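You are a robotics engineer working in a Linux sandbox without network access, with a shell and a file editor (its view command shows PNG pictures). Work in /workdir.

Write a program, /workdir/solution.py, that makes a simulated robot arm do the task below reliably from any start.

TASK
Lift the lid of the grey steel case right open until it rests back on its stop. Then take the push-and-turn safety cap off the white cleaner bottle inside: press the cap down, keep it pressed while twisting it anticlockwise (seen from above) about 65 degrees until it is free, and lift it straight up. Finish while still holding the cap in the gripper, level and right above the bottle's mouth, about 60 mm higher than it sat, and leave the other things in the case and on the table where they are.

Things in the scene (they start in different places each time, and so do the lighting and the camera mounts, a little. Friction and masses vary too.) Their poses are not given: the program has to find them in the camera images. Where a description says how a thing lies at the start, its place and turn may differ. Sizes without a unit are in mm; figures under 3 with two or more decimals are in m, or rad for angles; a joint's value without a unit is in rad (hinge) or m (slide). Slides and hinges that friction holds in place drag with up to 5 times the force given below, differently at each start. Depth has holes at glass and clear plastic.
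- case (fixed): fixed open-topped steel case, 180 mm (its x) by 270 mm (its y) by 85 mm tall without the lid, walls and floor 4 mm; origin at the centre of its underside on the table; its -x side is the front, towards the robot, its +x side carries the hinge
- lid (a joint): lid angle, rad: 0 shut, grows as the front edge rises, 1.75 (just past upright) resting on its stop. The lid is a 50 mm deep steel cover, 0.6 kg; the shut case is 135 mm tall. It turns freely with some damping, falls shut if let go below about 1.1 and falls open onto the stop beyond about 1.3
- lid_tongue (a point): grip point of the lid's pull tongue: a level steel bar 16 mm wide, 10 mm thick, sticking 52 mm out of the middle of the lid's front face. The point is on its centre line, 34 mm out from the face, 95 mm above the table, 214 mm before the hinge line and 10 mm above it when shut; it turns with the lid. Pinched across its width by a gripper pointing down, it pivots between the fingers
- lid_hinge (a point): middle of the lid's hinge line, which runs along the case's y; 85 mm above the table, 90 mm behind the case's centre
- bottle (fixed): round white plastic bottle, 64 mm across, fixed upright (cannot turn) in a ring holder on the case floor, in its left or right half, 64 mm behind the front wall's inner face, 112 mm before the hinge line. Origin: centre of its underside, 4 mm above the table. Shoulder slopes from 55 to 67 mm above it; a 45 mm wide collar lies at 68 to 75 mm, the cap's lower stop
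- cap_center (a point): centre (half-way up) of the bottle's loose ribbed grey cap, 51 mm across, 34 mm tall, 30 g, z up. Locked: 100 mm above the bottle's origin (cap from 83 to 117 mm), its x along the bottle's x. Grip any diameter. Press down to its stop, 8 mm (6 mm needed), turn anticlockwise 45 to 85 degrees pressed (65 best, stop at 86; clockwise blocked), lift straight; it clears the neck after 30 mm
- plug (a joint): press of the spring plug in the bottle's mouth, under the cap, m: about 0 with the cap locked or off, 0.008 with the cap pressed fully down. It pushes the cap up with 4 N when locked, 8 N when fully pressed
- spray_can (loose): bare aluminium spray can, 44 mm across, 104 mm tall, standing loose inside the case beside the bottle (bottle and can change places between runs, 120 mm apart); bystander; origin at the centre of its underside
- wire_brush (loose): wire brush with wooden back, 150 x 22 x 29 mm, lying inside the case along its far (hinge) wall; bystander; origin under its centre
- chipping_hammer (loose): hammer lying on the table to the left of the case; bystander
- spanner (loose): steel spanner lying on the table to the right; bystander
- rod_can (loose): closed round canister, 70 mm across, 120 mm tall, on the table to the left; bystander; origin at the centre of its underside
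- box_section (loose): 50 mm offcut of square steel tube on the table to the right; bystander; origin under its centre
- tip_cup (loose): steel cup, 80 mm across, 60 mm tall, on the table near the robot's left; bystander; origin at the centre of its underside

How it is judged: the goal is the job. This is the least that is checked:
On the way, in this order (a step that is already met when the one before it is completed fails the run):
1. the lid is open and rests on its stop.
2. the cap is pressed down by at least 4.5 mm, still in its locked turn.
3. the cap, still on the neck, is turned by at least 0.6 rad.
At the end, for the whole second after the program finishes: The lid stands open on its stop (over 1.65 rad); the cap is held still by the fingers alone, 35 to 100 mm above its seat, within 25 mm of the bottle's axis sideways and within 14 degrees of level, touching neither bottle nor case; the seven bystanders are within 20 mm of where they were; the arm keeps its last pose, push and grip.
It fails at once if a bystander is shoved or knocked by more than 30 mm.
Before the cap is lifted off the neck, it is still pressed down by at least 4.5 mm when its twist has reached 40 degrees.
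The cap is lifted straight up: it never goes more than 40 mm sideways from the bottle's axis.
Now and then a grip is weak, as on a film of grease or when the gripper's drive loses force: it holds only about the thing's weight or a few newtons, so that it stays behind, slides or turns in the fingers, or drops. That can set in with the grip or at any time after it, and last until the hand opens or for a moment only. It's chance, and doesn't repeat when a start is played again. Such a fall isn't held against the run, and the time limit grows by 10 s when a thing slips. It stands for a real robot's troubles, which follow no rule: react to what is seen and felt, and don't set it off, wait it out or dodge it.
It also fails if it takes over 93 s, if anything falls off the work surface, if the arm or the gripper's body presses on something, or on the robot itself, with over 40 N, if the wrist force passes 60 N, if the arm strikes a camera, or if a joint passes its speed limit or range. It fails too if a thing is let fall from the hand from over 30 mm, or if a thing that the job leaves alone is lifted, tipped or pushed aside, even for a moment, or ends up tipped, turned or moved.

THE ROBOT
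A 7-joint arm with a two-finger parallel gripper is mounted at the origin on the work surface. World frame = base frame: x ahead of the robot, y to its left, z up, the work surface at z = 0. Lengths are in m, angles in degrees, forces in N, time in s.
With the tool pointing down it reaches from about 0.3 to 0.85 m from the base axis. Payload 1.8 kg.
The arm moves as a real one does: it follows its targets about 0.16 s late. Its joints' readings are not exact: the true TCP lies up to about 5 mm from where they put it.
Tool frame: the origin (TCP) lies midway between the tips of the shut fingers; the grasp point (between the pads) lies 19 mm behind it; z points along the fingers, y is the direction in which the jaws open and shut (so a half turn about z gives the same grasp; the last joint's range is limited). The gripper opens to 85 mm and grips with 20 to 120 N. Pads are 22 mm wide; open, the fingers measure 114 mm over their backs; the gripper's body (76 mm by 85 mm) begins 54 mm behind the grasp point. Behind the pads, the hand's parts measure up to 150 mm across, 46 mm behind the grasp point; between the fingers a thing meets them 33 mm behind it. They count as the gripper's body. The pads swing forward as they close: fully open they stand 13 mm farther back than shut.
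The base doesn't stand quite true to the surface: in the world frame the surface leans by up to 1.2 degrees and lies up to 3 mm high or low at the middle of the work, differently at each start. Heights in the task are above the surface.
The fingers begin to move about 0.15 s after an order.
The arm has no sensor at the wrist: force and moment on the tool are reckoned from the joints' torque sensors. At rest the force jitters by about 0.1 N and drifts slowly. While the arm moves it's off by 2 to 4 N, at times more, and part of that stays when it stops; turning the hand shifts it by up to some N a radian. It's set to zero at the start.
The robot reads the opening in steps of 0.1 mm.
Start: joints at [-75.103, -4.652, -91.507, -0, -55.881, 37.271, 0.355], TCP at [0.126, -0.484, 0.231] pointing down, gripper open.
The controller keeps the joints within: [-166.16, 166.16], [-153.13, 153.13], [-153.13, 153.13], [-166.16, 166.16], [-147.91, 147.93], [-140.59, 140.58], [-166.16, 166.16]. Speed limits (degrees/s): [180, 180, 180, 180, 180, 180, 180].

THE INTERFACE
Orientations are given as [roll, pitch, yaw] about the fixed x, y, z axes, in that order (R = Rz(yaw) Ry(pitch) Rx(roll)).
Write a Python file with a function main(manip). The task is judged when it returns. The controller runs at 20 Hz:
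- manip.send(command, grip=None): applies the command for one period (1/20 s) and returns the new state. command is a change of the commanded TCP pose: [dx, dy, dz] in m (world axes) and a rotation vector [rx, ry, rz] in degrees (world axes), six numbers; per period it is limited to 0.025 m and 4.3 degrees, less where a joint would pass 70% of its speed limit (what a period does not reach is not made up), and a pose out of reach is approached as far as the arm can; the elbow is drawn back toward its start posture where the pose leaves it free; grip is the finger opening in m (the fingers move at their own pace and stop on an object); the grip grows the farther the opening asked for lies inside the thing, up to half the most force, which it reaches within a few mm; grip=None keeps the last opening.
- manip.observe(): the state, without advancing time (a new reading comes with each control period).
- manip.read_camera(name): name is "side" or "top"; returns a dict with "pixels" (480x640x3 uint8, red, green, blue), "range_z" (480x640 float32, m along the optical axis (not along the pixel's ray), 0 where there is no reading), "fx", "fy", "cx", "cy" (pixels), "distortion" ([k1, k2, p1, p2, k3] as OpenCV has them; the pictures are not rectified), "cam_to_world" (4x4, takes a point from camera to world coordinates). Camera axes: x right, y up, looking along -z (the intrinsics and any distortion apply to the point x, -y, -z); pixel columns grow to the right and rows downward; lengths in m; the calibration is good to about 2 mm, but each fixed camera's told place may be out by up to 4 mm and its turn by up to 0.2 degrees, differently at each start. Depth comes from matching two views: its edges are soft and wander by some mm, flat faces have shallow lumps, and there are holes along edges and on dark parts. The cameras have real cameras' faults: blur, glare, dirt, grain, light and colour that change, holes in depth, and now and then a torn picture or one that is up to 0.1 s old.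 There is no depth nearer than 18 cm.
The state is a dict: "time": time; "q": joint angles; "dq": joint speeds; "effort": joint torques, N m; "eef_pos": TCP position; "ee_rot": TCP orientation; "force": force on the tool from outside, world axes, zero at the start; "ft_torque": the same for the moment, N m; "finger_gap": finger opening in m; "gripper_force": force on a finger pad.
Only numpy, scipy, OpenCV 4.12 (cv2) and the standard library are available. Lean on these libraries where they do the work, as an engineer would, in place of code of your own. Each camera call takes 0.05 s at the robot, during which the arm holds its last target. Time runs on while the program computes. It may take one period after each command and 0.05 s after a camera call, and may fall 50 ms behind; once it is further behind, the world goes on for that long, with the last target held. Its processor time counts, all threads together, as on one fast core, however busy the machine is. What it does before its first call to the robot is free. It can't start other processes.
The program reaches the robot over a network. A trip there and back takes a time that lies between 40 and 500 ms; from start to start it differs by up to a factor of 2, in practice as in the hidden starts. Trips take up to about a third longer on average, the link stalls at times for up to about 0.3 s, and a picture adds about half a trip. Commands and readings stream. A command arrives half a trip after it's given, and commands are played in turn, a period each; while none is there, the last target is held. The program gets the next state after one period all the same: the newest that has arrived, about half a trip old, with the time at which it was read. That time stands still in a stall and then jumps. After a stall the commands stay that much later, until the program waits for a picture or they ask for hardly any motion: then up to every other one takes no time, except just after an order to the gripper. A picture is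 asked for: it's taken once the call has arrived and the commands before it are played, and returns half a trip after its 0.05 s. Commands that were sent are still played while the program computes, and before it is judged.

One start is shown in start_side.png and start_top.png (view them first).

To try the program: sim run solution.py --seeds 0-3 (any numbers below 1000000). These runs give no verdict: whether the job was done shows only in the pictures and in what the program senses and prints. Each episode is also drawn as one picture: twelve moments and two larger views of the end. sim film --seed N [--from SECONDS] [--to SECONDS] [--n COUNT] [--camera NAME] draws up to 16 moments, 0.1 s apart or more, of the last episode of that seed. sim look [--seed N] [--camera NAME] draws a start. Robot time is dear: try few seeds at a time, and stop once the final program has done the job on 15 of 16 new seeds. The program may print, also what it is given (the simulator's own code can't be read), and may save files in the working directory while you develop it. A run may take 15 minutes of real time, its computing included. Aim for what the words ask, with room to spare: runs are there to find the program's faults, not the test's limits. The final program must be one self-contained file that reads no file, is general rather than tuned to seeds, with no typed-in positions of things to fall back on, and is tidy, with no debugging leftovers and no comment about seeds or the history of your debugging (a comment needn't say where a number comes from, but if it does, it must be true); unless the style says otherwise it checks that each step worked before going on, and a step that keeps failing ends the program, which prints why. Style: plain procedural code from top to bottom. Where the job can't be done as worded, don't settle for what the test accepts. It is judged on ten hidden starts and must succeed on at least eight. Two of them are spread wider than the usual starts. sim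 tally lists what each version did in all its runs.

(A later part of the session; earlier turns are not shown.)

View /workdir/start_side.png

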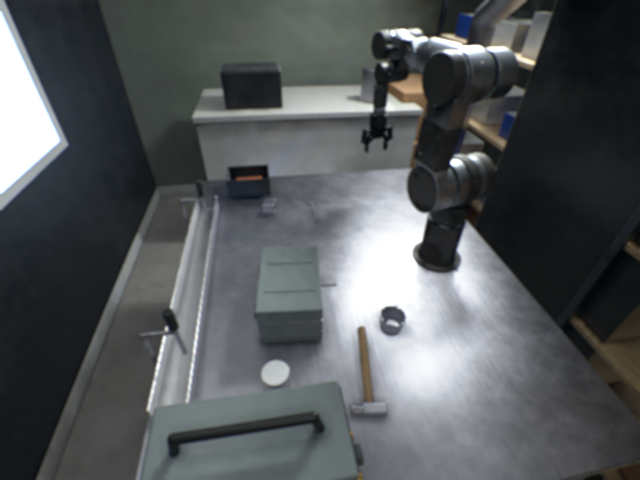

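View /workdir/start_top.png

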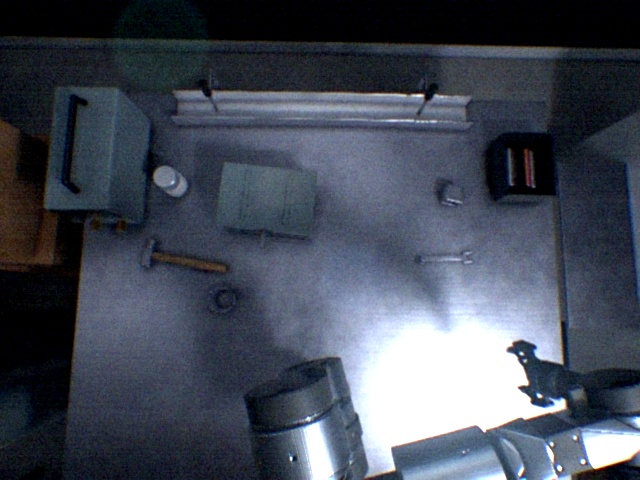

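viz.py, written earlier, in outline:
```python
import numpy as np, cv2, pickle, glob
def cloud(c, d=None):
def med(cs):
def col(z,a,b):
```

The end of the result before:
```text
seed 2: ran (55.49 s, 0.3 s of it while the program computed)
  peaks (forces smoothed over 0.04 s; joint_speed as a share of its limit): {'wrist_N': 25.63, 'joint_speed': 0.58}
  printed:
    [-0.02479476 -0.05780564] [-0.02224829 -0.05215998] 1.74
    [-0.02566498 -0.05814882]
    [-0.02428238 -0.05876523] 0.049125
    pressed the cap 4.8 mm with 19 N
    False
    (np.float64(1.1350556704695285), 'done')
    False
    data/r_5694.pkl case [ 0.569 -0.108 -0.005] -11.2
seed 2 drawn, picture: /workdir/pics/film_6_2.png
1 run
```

```bash
cd /workdir; python plot.py data/r_5694.pkl 0 35; cp pics/a.png pics/b.png; python plot.py data/r_5694.pkl 35
```

View /workdir/pics/a.png

View /workdir/pics/b.png

View /workdir/pics/film_6_2.png

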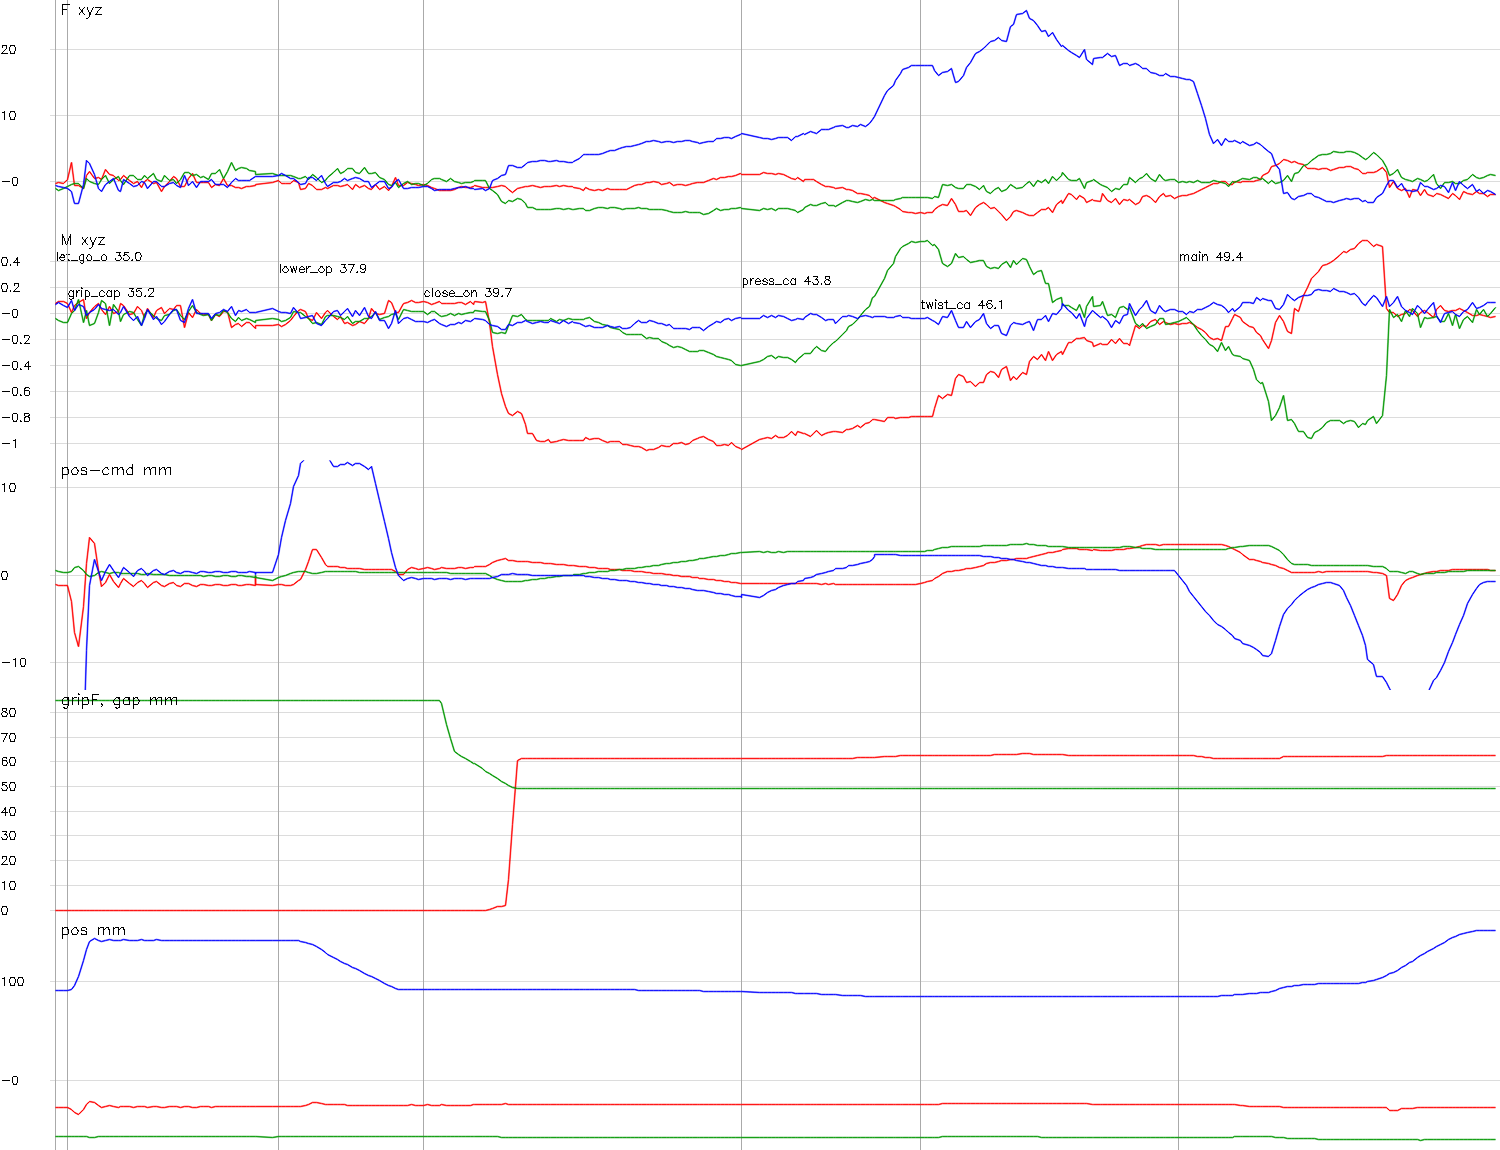

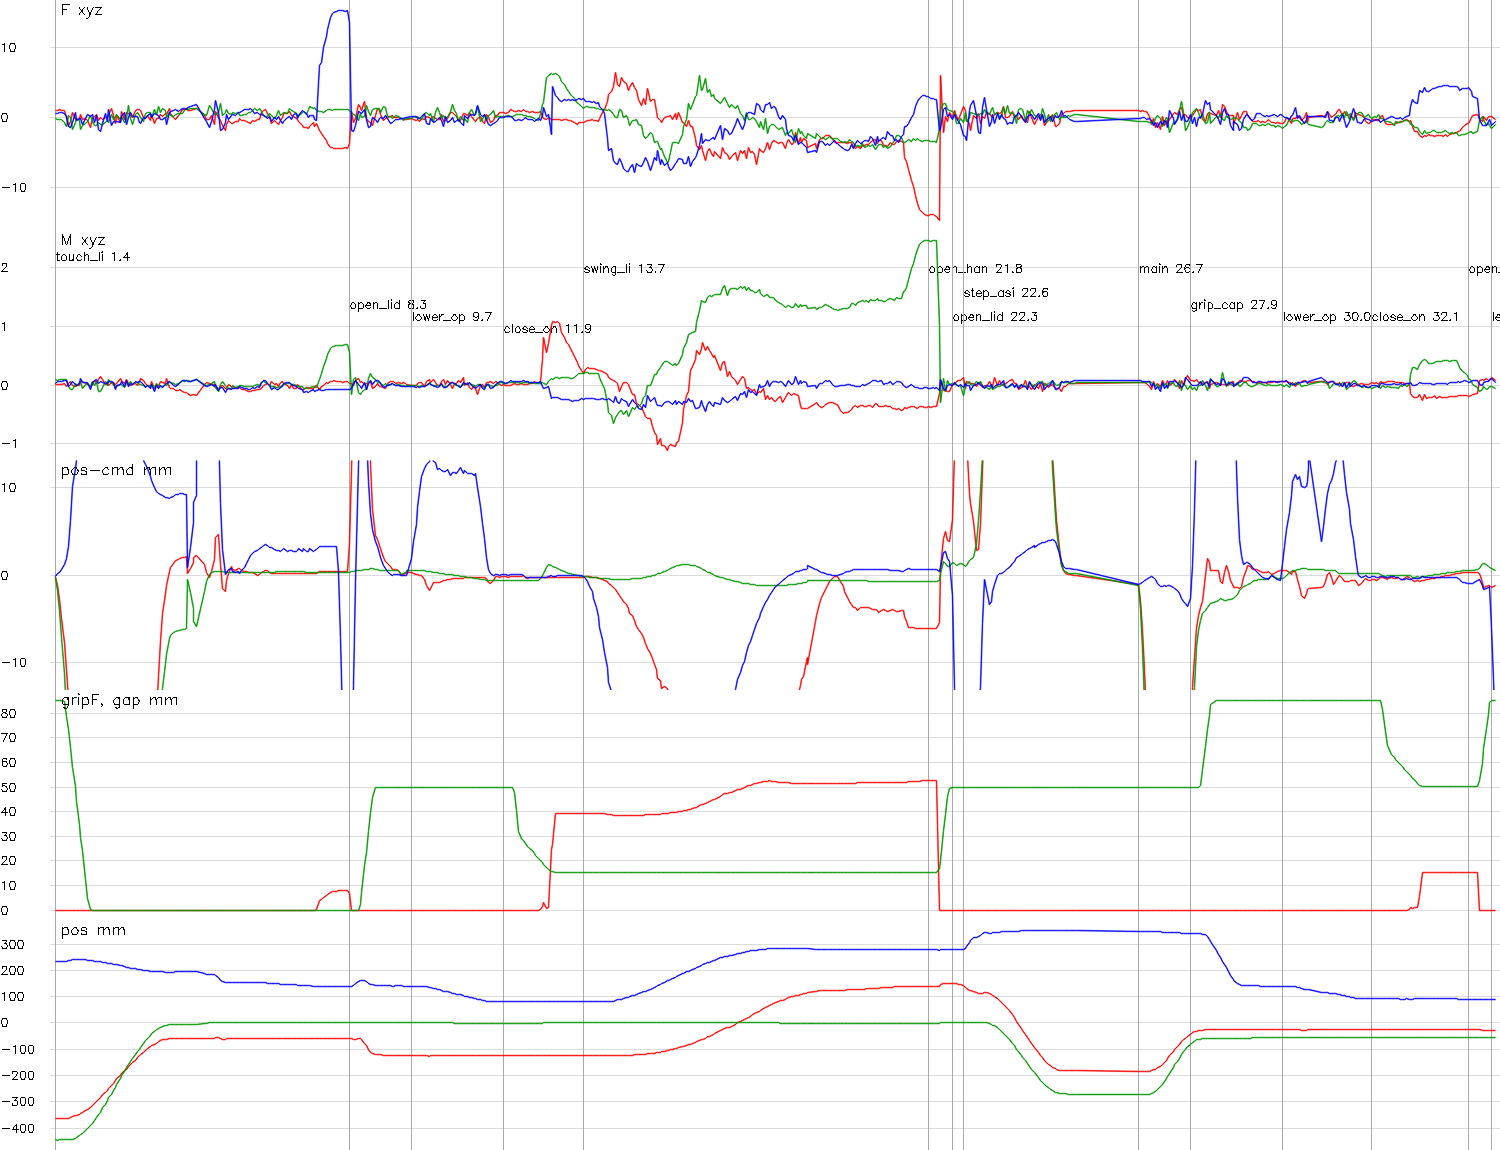

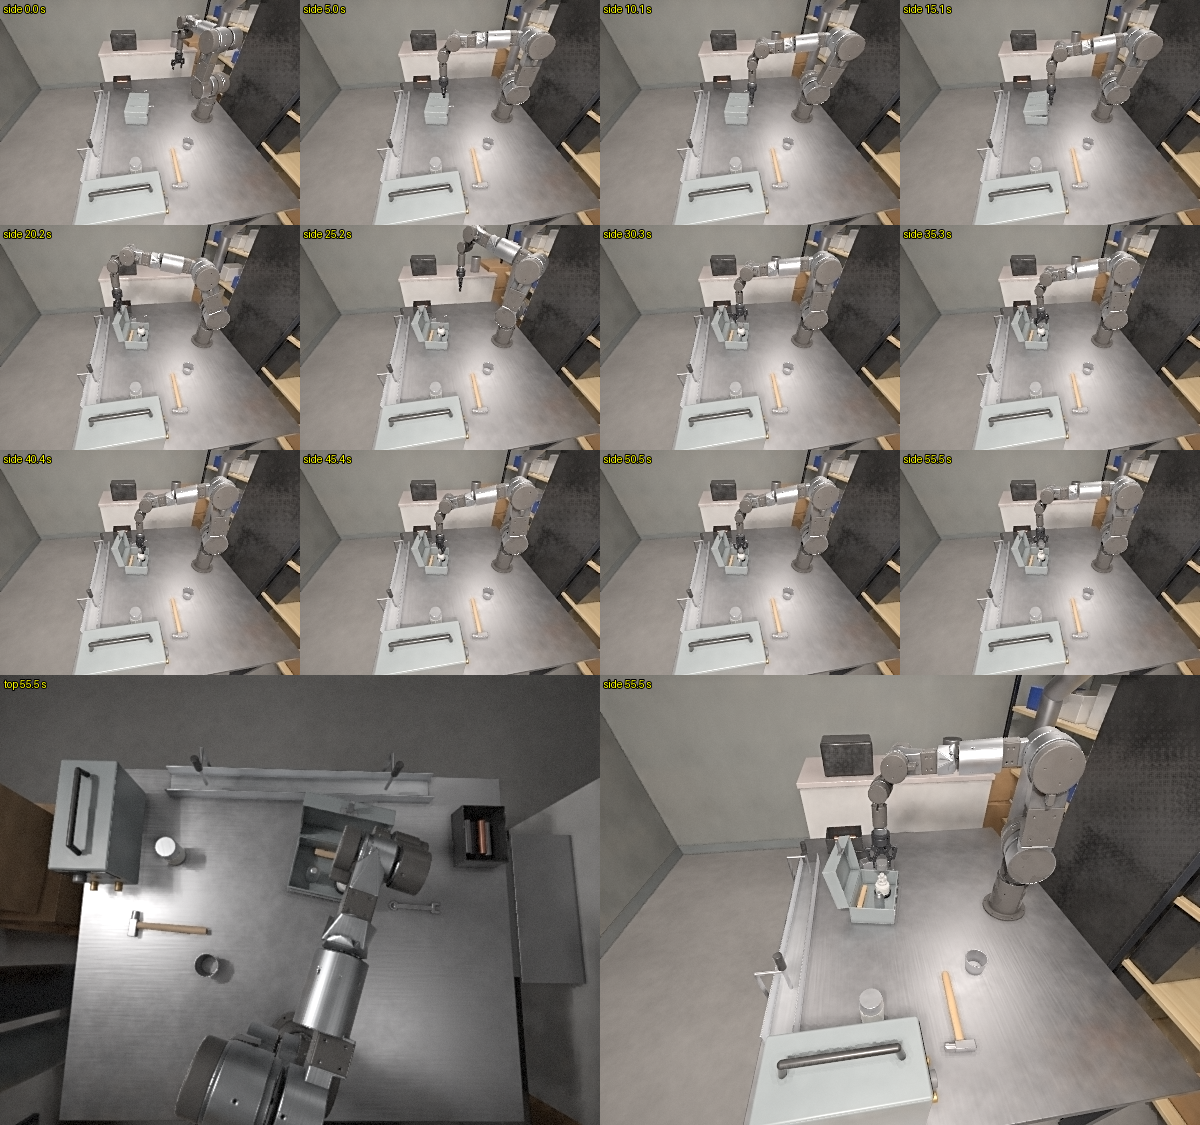

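```bash
cd /workdir; cat > dump.py <<'E'
import pickle,sys,numpy as np
np.set_printoptions(precision=2,suppress=True,linewidth=250,floatmode='fixed',sign=' ')
L,A=pickle.load(open(sys.argv[1],'rb')); t0,t1,k=float(sys.argv[2]),float(sys.argv[3]),int(sys.argv[4])
L=[l for l in L if t0<=l['time']<=t1]; X=A['X'];o=A['o']
for l in L[::k]:
    print('%.2f'%l['time'],l['tag'][:6],'c',(l['cp']-o)@X*1e3,'p',(l['eef_pos']-o)@X*1e3,'F',l['force']@X,'Mz %.2f'%l['ft_torque'][2],'g %.1f %.1f'%(l['finger_gap']*1e3,l['gripper_force']),*( ('dq',(l['q']-L[0]['q']),'e',(l['effort']-L[0]['effort'])[:3]) if len(sys.argv)>5 else ()))
E
python dump.py data/r_5694.pkl 39.5 54.5 4 q
```

```bash
cd /workdir; cat > t3.py <<'E'
from viz import *
import sys
rows=[]
for f in sys.argv[1:]:
    L,A=pickle.load(open(f,'rb')); cs=[c for n,c in A['img'] if n=='side'][-3:]
    o,X=A['views']['side']; c=cs[0]; P=(cloud(c,med(cs))-o)@X; e=(L[-1]['eef_pos']-A['o'])@A['X']
    u,v=proj(c,o+X@e)[0].astype(int); s=np.s_[v-40:v+40,u-40:u+40]
    r=[cv2.resize(i,None,fx=6,fy=6,interpolation=0) for i in (c['pixels'][s][...,::-1],col(P[...,2],0.05,.22)[s])]
    d=((c['cam_to_world'][:3,3]-o)@X-e)[:2]; d/=np.linalg.norm(d)
    q=P[np.isfinite(P[...,0])]; a=(q[:,:2]-e[:2])@d; b=(q[:,:2]-e[:2])@[-d[1],d[0]]
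    im=np.zeros((480,480,3),np.uint8); k=(abs(b)<.014)&(abs(a)<.08)
    cv2.rectangle(im,(240-64,int(600-.147*2500)),(240+64,int(600-.181*2500)),(0,0,255))
    for x,z in zip(a[k],q[k,2]): cv2.circle(im,(int(240+x*2500),int(600-z*2500)),1,(255,255,255),-1)
    rows.append(np.hstack(r+[im]))
cv2.imwrite('pics/a.png',np.vstack(rows))
E
python t3.py data/r_5694.pkl
```

View /workdir/pics/a.png

```text
39.53 lower_ c [-25.66 -56.66  91.75] p [-25.09 -56.37  91.34] F [-0.18 -0.04 -1.04] Mz -0.03 g 85.0 0.0 dq [ 0.00  0.00  0.00  0.00  0.00  0.00  0.00] e [ 0.00  0.00  0.00]
39.73 close_ c [-25.66 -56.66  91.75] p [-24.92 -56.39  91.34] F [-0.47 -0.64 -0.71] Mz -0.06 g 85.0 0.0 dq [ 0.00  0.00 -0.00 -0.00  0.01 -0.02  0.00] e [ 0.33  0.08 -0.19]
39.93 close_ c [-25.68 -56.64  91.75] p [-24.93 -56.38  91.34] F [-1.44  0.45 -1.28] Mz -0.08 g 85.0 0.0 dq [ 0.00  0.00 -0.00 -0.00  0.01 -0.01  0.00] e [-0.26 -0.18  0.49]
40.13 close_ c [-25.73 -56.57  91.75] p [-24.95 -56.38  91.32] F [-1.28  0.05 -1.15] Mz -0.08 g 64.2 0.0 dq [ 0.00  0.00 -0.00  0.00  0.01 -0.01  0.00] e [ 0.14 -0.26  0.18]
40.33 close_ c [-25.75 -56.55  91.75] p [-24.95 -56.38  91.32] F [-0.86 -0.16 -1.01] Mz -0.06 g 60.1 0.0 dq [ 0.00  0.00 -0.00  0.00  0.01 -0.01 -0.00] e [ 0.48 -0.73 -0.34]
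40.52 close_ c [-25.77 -56.52  91.75] p [-24.78 -56.39  91.32] F [-0.95  0.18 -1.37] Mz -0.05 g 56.1 0.0 dq [ 0.00  0.00 -0.00  0.00  0.01 -0.04  0.00] e [ 0.47 -1.32 -0.47]
40.73 close_ c [-25.75 -56.55  91.75] p [-23.93 -57.21  91.79] F [-0.60 -3.03  0.91] Mz -0.13 g 52.1 1.6 dq [-0.03 -0.01  0.03 -0.06  0.04 -0.10  0.02] e [ 1.57 -1.74 -1.54]
40.93 close_ c [-25.68 -56.64  91.75] p [-24.09 -57.36  91.84] F [-1.14 -2.61  2.16] Mz -0.07 g 49.1 60.3 dq [-0.04 -0.02  0.03 -0.07  0.03 -0.08  0.01] e [ 2.56 -1.34 -3.06]
41.12 close_ c [-25.57 -56.79  91.75] p [-24.09 -57.35  91.75] F [-0.66 -3.99  3.00] Mz -0.08 g 49.1 61.2 dq [-0.02 -0.02  0.01 -0.09  0.04 -0.09  0.02] e [ 2.39 -0.26 -2.71]
41.33 close_ c [-25.42 -57.00  91.75] p [-24.10 -57.33  91.75] F [-0.80 -4.19  2.99] Mz -0.07 g 49.1 61.2 dq [-0.02 -0.02  0.01 -0.10  0.04 -0.09  0.02] e [ 1.97  1.69 -2.09]
41.52 close_ c [-25.26 -57.22  91.75] p [-24.10 -57.33  91.75] F [-0.69 -4.23  2.99] Mz -0.06 g 49.1 61.2 dq [-0.02 -0.02  0.01 -0.10  0.04 -0.09  0.02] e [ 1.11  3.80 -0.98]
41.73 close_ c [-25.10 -57.43  91.75] p [-24.11 -57.34  91.73] F [-1.09 -4.09  3.41] Mz -0.09 g 49.1 61.2 dq [-0.02 -0.02  0.02 -0.10  0.04 -0.09 -0.00] e [ 0.11  3.84  0.31]
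41.92 close_ c [-24.95 -57.63  91.75] p [-24.12 -57.33  91.49] F [-1.37 -4.11  4.06] Mz -0.11 g 49.1 61.3 dq [-0.02  0.02  0.02 -0.10  0.05 -0.09 -0.02] e [-0.77  3.92  1.68]
42.12 close_ c [-24.82 -57.82  91.75] p [-24.15 -57.33  91.27] F [-1.23 -3.95  4.71] Mz -0.11 g 49.1 61.3 dq [-0.02  0.04  0.03 -0.10  0.05 -0.10 -0.04] e [-1.77  4.23  2.66]
42.33 close_ c [-24.68 -58.01  91.75] p [-24.15 -57.31  91.08] F [-1.20 -4.17  5.29] Mz -0.12 g 49.1 61.3 dq [-0.02  0.06  0.03 -0.09  0.05 -0.10 -0.06] e [-2.45  4.62  3.48]
42.52 close_ c [-24.53 -58.21  91.75] p [-24.16 -57.31  90.87] F [-0.41 -4.10  5.72] Mz -0.07 g 49.1 61.3 dq [-0.02  0.09  0.03 -0.09  0.06 -0.11 -0.08] e [-3.42  4.93  4.12]
42.73 close_ c [-24.36 -58.45  91.75] p [-24.18 -57.32  90.65] F [-0.19 -4.26  6.06] Mz -0.08 g 49.1 61.3 dq [-0.02  0.11  0.03 -0.09  0.06 -0.11 -0.10] e [-4.27  5.09  5.21]
42.93 close_ c [-24.18 -58.69  91.75] p [-24.20 -57.30  90.42] F [-0.63 -4.71  5.95] Mz -0.13 g 49.1 61.3 dq [-0.01  0.14  0.04 -0.09  0.06 -0.12 -0.12] e [-5.06  5.13  6.73]
43.13 close_ c [-24.00 -58.94  91.75] p [-24.22 -57.30  90.16] F [-0.43 -4.66  6.11] Mz -0.13 g 49.1 61.3 dq [-0.01  0.17  0.04 -0.09  0.07 -0.13 -0.15] e [-6.10  5.11  8.24]
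43.32 close_ c [-23.80 -59.21  91.75] p [-24.23 -57.29  89.93] F [-0.11 -4.98  5.85] Mz -0.14 g 49.1 61.4 dq [-0.01  0.20  0.04 -0.09  0.07 -0.13 -0.17] e [-7.01  4.93  9.74]
43.53 close_ c [-23.60 -59.49  91.75] p [-24.26 -57.29  89.62] F [ 0.51 -4.45  6.56] Mz -0.08 g 49.1 61.4 dq [-0.01  0.23  0.05 -0.09  0.08 -0.14 -0.20] e [-8.59  5.51 10.81]
43.73 close_ c [-23.40 -59.76  91.75] p [-24.27 -57.28  89.34] F [ 0.83 -4.10  6.80] Mz -0.05 g 49.1 61.4 dq [-0.01  0.26  0.05 -0.09  0.08 -0.15 -0.22] e [-10.05   5.65  12.17]
43.80 press_ c [-23.29 -59.90  91.45] p [-24.28 -57.28  89.23] F [ 1.07 -4.07  7.25] Mz -0.05 g 49.1 61.4 dq [-0.01  0.28  0.05 -0.09  0.09 -0.15 -0.23] e [-10.47   5.95  12.48]
44.13 press_ c [-23.29 -59.90  90.85] p [-24.30 -57.27  88.80] F [ 1.13 -4.30  6.50] Mz -0.04 g 49.1 61.4 dq [-0.01  0.32  0.05 -0.09  0.11 -0.15 -0.27] e [-11.72   5.67  14.44]
44.33 press_ c [-23.29 -59.90  89.65] p [-24.29 -57.28  88.40] F [ 0.99 -4.08  6.61] Mz -0.03 g 49.1 61.5 dq [-0.01  0.37  0.05 -0.09  0.14 -0.14 -0.28] e [-11.75   5.67  12.89]
44.52 press_ c [-23.29 -59.90  88.45] p [-24.30 -57.24  87.73] F [ 0.55 -4.77  6.85] Mz -0.05 g 49.1 61.4 dq [-0.01  0.44  0.05 -0.09  0.18 -0.14 -0.29] e [-11.15   5.37  10.50]
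44.72 press_ c [-23.29 -59.90  87.25] p [-24.31 -57.25  87.12] F [ 0.32 -3.64  7.43] Mz -0.02 g 49.1 61.5 dq [-0.01  0.51  0.05 -0.09  0.23 -0.13 -0.29] e [-11.66   5.70   8.07]
44.91 press_ c [-23.29 -59.90  86.05] p [-24.33 -57.25  86.49] F [-0.74 -3.64  7.81] Mz -0.06 g 49.1 61.5 dq [-0.01  0.58  0.05 -0.09  0.27 -0.12 -0.29] e [-11.46   5.77   5.95]
45.13 press_ c [-23.29 -59.90  84.85] p [-24.33 -57.25  85.70] F [-1.23 -2.84  8.20] Mz -0.03 g 49.1 61.5 dq [-0.01  0.66  0.05 -0.08  0.30 -0.14 -0.29] e [-11.64   5.80   3.25]
45.32 press_ c [-23.29 -59.90  83.65] p [-24.33 -57.24  85.02] F [-1.78 -3.07  8.66] Mz -0.03 g 49.1 61.5 dq [-0.01  0.73  0.05 -0.08  0.32 -0.16 -0.29] e [-11.38   5.85   0.95]
45.49 press_ c [-23.29 -59.90  82.45] p [-24.32 -57.26  84.55] F [-2.48 -2.85  9.77] Mz -0.02 g 49.1 61.7 dq [-0.01  0.79  0.05 -0.08  0.34 -0.17 -0.29] e [-11.32   6.08  -0.90]
45.73 press_ c [-23.29 -59.90  82.15] p [-24.33 -57.26  84.46] F [-3.61 -2.92 14.55] Mz -0.03 g 49.1 62.2 dq [-0.01  0.83  0.08 -0.08  0.36 -0.11 -0.28] e [-11.17   8.48  -3.45]
45.92 press_ c [-23.29 -59.90  82.15] p [-24.34 -57.26  84.42] F [-4.72 -2.46 17.23] Mz -0.03 g 49.1 62.4 dq [-0.01  0.84  0.10 -0.09  0.37 -0.10 -0.28] e [-11.17   9.62  -4.48]
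46.13 twist_ c [-23.48 -60.00  82.16] p [-24.33 -57.26  84.42] F [-4.81 -2.40 17.53] Mz -0.03 g 49.1 62.5 dq [-0.01  0.85  0.10 -0.09  0.37 -0.09 -0.28] e [-11.18   9.83  -4.51]
46.31 twist_ c [-23.83 -60.18  82.18] p [-24.01 -57.19  84.38] F [-3.88 -2.43 16.00] Mz -0.08 g 49.1 62.4 dq [-0.00  0.85  0.10 -0.08  0.38 -0.14 -1.08] e [-11.52   7.17  -5.19]
46.53 twist_ c [-24.08 -60.24  82.16] p [-23.59 -57.03  84.39] F [-3.56 -0.91 14.99] Mz -0.05 g 49.1 62.4 dq [ 0.01  0.85  0.10 -0.06  0.38 -0.20 -5.53] e [-13.53   1.23  -7.51]
46.73 twist_ c [-24.41 -60.29  82.10] p [-23.63 -57.01  84.37] F [-5.20 -0.44 18.03] Mz -0.10 g 49.1 62.5 dq [ 0.01  0.84  0.08 -0.06  0.39 -0.21 -9.90] e [-13.97  -1.81  -7.83]
46.93 twist_ c [-24.71 -60.33  82.20] p [-23.45 -56.97  84.32] F [-3.47 -1.49 20.55] Mz -0.07 g 49.1 62.7 dq [  0.01   0.83   0.07  -0.06   0.39  -0.25 -14.69] e [-14.01  -5.97  -9.80]
47.12 twist_ c [-25.02 -60.42  82.38] p [-23.39 -57.04  84.29] F [-5.05 -1.53 21.37] Mz -0.15 g 49.1 62.9 dq [  0.01   0.82   0.05  -0.06   0.40  -0.27 -19.09] e [-14.58 -11.35  -9.55]
47.32 twist_ c [-25.42 -60.48  82.62] p [-23.59 -56.99  84.27] F [-4.46 -1.06 25.31] Mz -0.08 g 49.1 63.1 dq [  0.01   0.81   0.04  -0.06   0.40  -0.26 -23.49] e [-15.68 -15.14 -11.77]
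47.52 twist_ c [-25.80 -60.51  82.99] p [-23.72 -57.05  84.29] F [-5.22 -0.82 24.28] Mz -0.13 g 49.1 63.1 dq [ -0.01   0.77  -0.00  -0.05   0.40  -0.27 -28.30] e [-14.75 -16.94 -10.97]
47.73 twist_ c [-26.15 -60.50  83.26] p [-23.63 -57.22  84.29] F [-3.99 -0.40 21.88] Mz -0.06 g 49.1 62.9 dq [ -0.02   0.71  -0.08  -0.05   0.41  -0.35 -32.90] e [-15.14 -18.28 -10.25]
47.90 twist_ c [-26.43 -60.44  83.46] p [-23.53 -57.23  84.28] F [-3.36  1.41 20.57] Mz 0.08 g 49.1 62.7 dq [ -0.03   0.65  -0.14  -0.04   0.42  -0.42 -36.93] e [-16.36 -18.68  -9.98]
48.12 twist_ c [-26.60 -60.37  83.58] p [-23.66 -57.19  84.29] F [-2.21  0.38 18.78] Mz 0.00 g 49.1 62.6 dq [ -0.03   0.59  -0.21  -0.03   0.43  -0.47 -41.90] e [-15.76 -19.59  -9.51]
48.30 twist_ c [-26.79 -60.35  83.66] p [-23.92 -57.22  84.32] F [-2.95  0.35 18.56] Mz 0.02 g 49.1 62.6 dq [ -0.03   0.55  -0.25  -0.04   0.42  -0.46 -46.11] e [-15.99 -19.72  -9.19]
48.52 twist_ c [-26.97 -60.36  83.74] p [-24.14 -57.23  84.33] F [-3.27 -1.48 18.92] Mz -0.11 g 49.1 62.6 dq [ -0.04   0.52  -0.29  -0.04   0.42  -0.47 -51.27] e [-15.30 -19.56  -9.25]
48.73 twist_ c [-27.19 -60.42  83.79] p [-24.19 -57.20  84.33] F [-2.95 -0.47 17.84] Mz -0.01 g 49.1 62.6 dq [ -0.03   0.48  -0.32  -0.04   0.43  -0.49 -56.06] e [-16.56 -20.12  -8.89]
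48.92 twist_ c [-27.41 -60.39  83.83] p [-24.06 -57.31  84.34] F [-2.23  0.65 17.03] Mz 0.05 g 49.1 62.5 dq [ -0.05   0.46  -0.36  -0.02   0.43  -0.54 -60.48] e [-15.96 -20.26  -8.90]
49.13 twist_ c [-27.57 -60.31  83.81] p [-24.15 -57.36  84.33] F [-2.32  0.96 15.99] Mz 0.06 g 49.1 62.4 dq [ -0.06   0.42  -0.39  -0.02   0.44  -0.56 -64.56] e [-16.17 -20.94  -8.20]
49.33 twist_ c [-27.71 -60.25  83.77] p [-24.22 -57.37  84.33] F [-2.56  0.29 15.90] Mz 0.02 g 49.1 62.4 dq [ -0.06   0.40  -0.43  -0.02   0.44  -0.58 -65.39] e [-15.46 -21.01  -8.12]
49.52 main c [-27.71 -60.25  86.17] p [-24.22 -57.39  84.33] F [-2.03 -0.03 15.43] Mz 0.01 g 49.1 62.4 dq [ -0.06   0.37  -0.45  -0.02   0.44  -0.60 -65.46] e [-15.15 -21.56  -7.95]
49.73 main c [-27.71 -60.25  88.57] p [-24.22 -57.37  84.43] F [-0.98 -0.11  9.43] Mz 0.04 g 49.1 61.8 dq [ -0.06   0.32  -0.50  -0.02   0.44  -0.64 -65.48] e [-15.43 -24.47  -4.02]
49.93 main c [-27.71 -60.25  90.97] p [-24.21 -57.37  85.04] F [ 0.04 -0.18  5.40] Mz 0.06 g 49.1 61.5 dq [ -0.06   0.23  -0.53  -0.02   0.42  -0.66 -65.48] e [-15.79 -26.82   0.74]
50.10 main c [-27.71 -60.25  93.37] p [-24.79 -57.13  86.06] F [-0.04 -0.20  6.17] Mz 0.01 g 49.1 61.4 dq [ -0.06   0.11  -0.53  -0.01   0.31  -0.62 -65.48] e [-15.40 -26.09   4.36]
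50.33 main c [-27.71 -60.25  95.77] p [-25.99 -56.85  87.50] F [ 0.02  0.59  5.64] Mz 0.07 g 49.1 61.4 dq [ -0.06  -0.06  -0.54   0.01   0.18  -0.46 -65.48] e [-16.22 -26.07  10.18]
50.53 main c [-27.71 -60.25  98.17] p [-26.41 -56.92  88.81] F [ 1.36 -0.34  4.50] Mz 0.09 g 49.1 61.3 dq [ -0.07  -0.21  -0.54   0.00   0.11  -0.39 -65.49] e [-16.72 -27.71  15.65]
50.73 main c [-27.71 -60.25  98.17] p [-26.97 -57.87  93.63] F [ 3.23  0.17 -1.86] Mz 0.06 g 49.1 62.2 dq [ -0.25  -0.48  -0.25   0.10  -0.21  -0.05 -65.51] e [-16.46 -27.01  15.19]
50.91 main c [-27.71 -60.25  98.17] p [-27.41 -59.06  95.67] F [ 2.69  1.39 -2.31] Mz 0.11 g 49.1 62.2 dq [ -0.41  -0.60  -0.13   0.13  -0.35   0.09 -65.50] e [-17.00 -29.25  17.22]
51.12 main c [-27.71 -60.25  98.17] p [-27.38 -59.13  96.89] F [ 1.98  3.41 -2.31] Mz 0.16 g 49.1 62.2 dq [ -0.45  -0.66  -0.05   0.18  -0.41   0.19 -65.50] e [-18.06 -29.41  17.60]
51.32 main c [-27.71 -60.25  98.17] p [-27.36 -59.16  97.31] F [ 1.70  4.27 -3.10] Mz 0.16 g 49.1 62.2 dq [ -0.47  -0.68  -0.02   0.19  -0.43   0.22 -65.50] e [-18.54 -30.04  18.30]
51.53 main c [-27.71 -60.25  99.99] p [-27.35 -59.19  97.44] F [ 2.24  4.50 -2.59] Mz 0.15 g 49.1 62.2 dq [ -0.47  -0.69  -0.01   0.20  -0.43   0.23 -65.50] e [-18.71 -30.03  18.05]
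51.73 main c [-27.71 -60.25 105.22] p [-27.34 -59.20  98.33] F [ 1.14  3.60 -3.11] Mz 0.06 g 49.1 62.2 dq [ -0.48  -0.74   0.04   0.20  -0.47   0.29 -65.50] e [-18.06 -31.21  18.98]
51.91 main c [-27.71 -60.25 113.13] p [-27.42 -59.22 101.57] F [ 1.49  4.10 -2.44] Mz 0.11 g 49.1 62.2 dq [ -0.49  -0.93   0.22   0.20  -0.63   0.51 -65.50] e [-18.37 -30.78  18.66]
52.13 main c [-27.71 -60.25 122.68] p [-30.61 -59.87 108.76] F [-0.10  1.25  0.08] Mz 0.08 g 49.1 62.4 dq [ -0.57  -1.38   0.61   0.15  -1.16   1.29 -65.49] e [-15.62 -29.57  19.21]
52.33 main c [-27.71 -60.25 132.56] p [-28.08 -59.89 118.32] F [-2.39  0.10 -1.41] Mz 0.00 g 49.1 62.4 dq [ -0.56  -1.89   1.17   0.15  -1.45   1.70 -65.50] e [-14.56 -29.38  20.10]
52.52 main c [-27.71 -60.25 141.44] p [-27.52 -60.09 127.78] F [-1.27  0.04 -0.72] Mz -0.00 g 49.1 62.4 dq [ -0.56  -2.39   1.75   0.11  -1.85   2.29 -65.50] e [-14.16 -28.47  19.53]
52.73 main c [-27.71 -60.25 148.12] p [-27.24 -59.96 137.19] F [-2.01 -1.01 -0.62] Mz -0.07 g 49.1 62.4 dq [ -0.56  -2.86   2.35   0.11  -2.25   2.92 -65.50] e [-13.61 -27.72  19.60]
52.92 main c [-27.71 -60.25 151.71] p [-27.11 -59.84 144.88] F [-2.15 -0.25 -1.39] Mz -0.01 g 49.1 62.4 dq [ -0.56  -3.22   2.86   0.11  -2.58   3.45 -65.49] e [-14.38 -27.63  19.99]
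53.13 main c [-27.71 -60.25 152.17] p [-27.07 -59.75 149.94] F [-2.01  0.97 -0.52] Mz 0.08 g 49.1 62.4 dq [ -0.56  -3.45   3.20   0.11  -2.79   3.81 -65.49] e [-15.82 -26.78  19.41]
53.33 main c [-27.71 -60.25 152.17] p [-27.14 -59.73 151.41] F [-2.28  0.85 -1.35] Mz 0.08 g 49.1 62.4 dq [ -0.56  -3.52   3.31   0.11  -2.86   3.92 -65.49] e [-16.31 -27.68  20.12]
```

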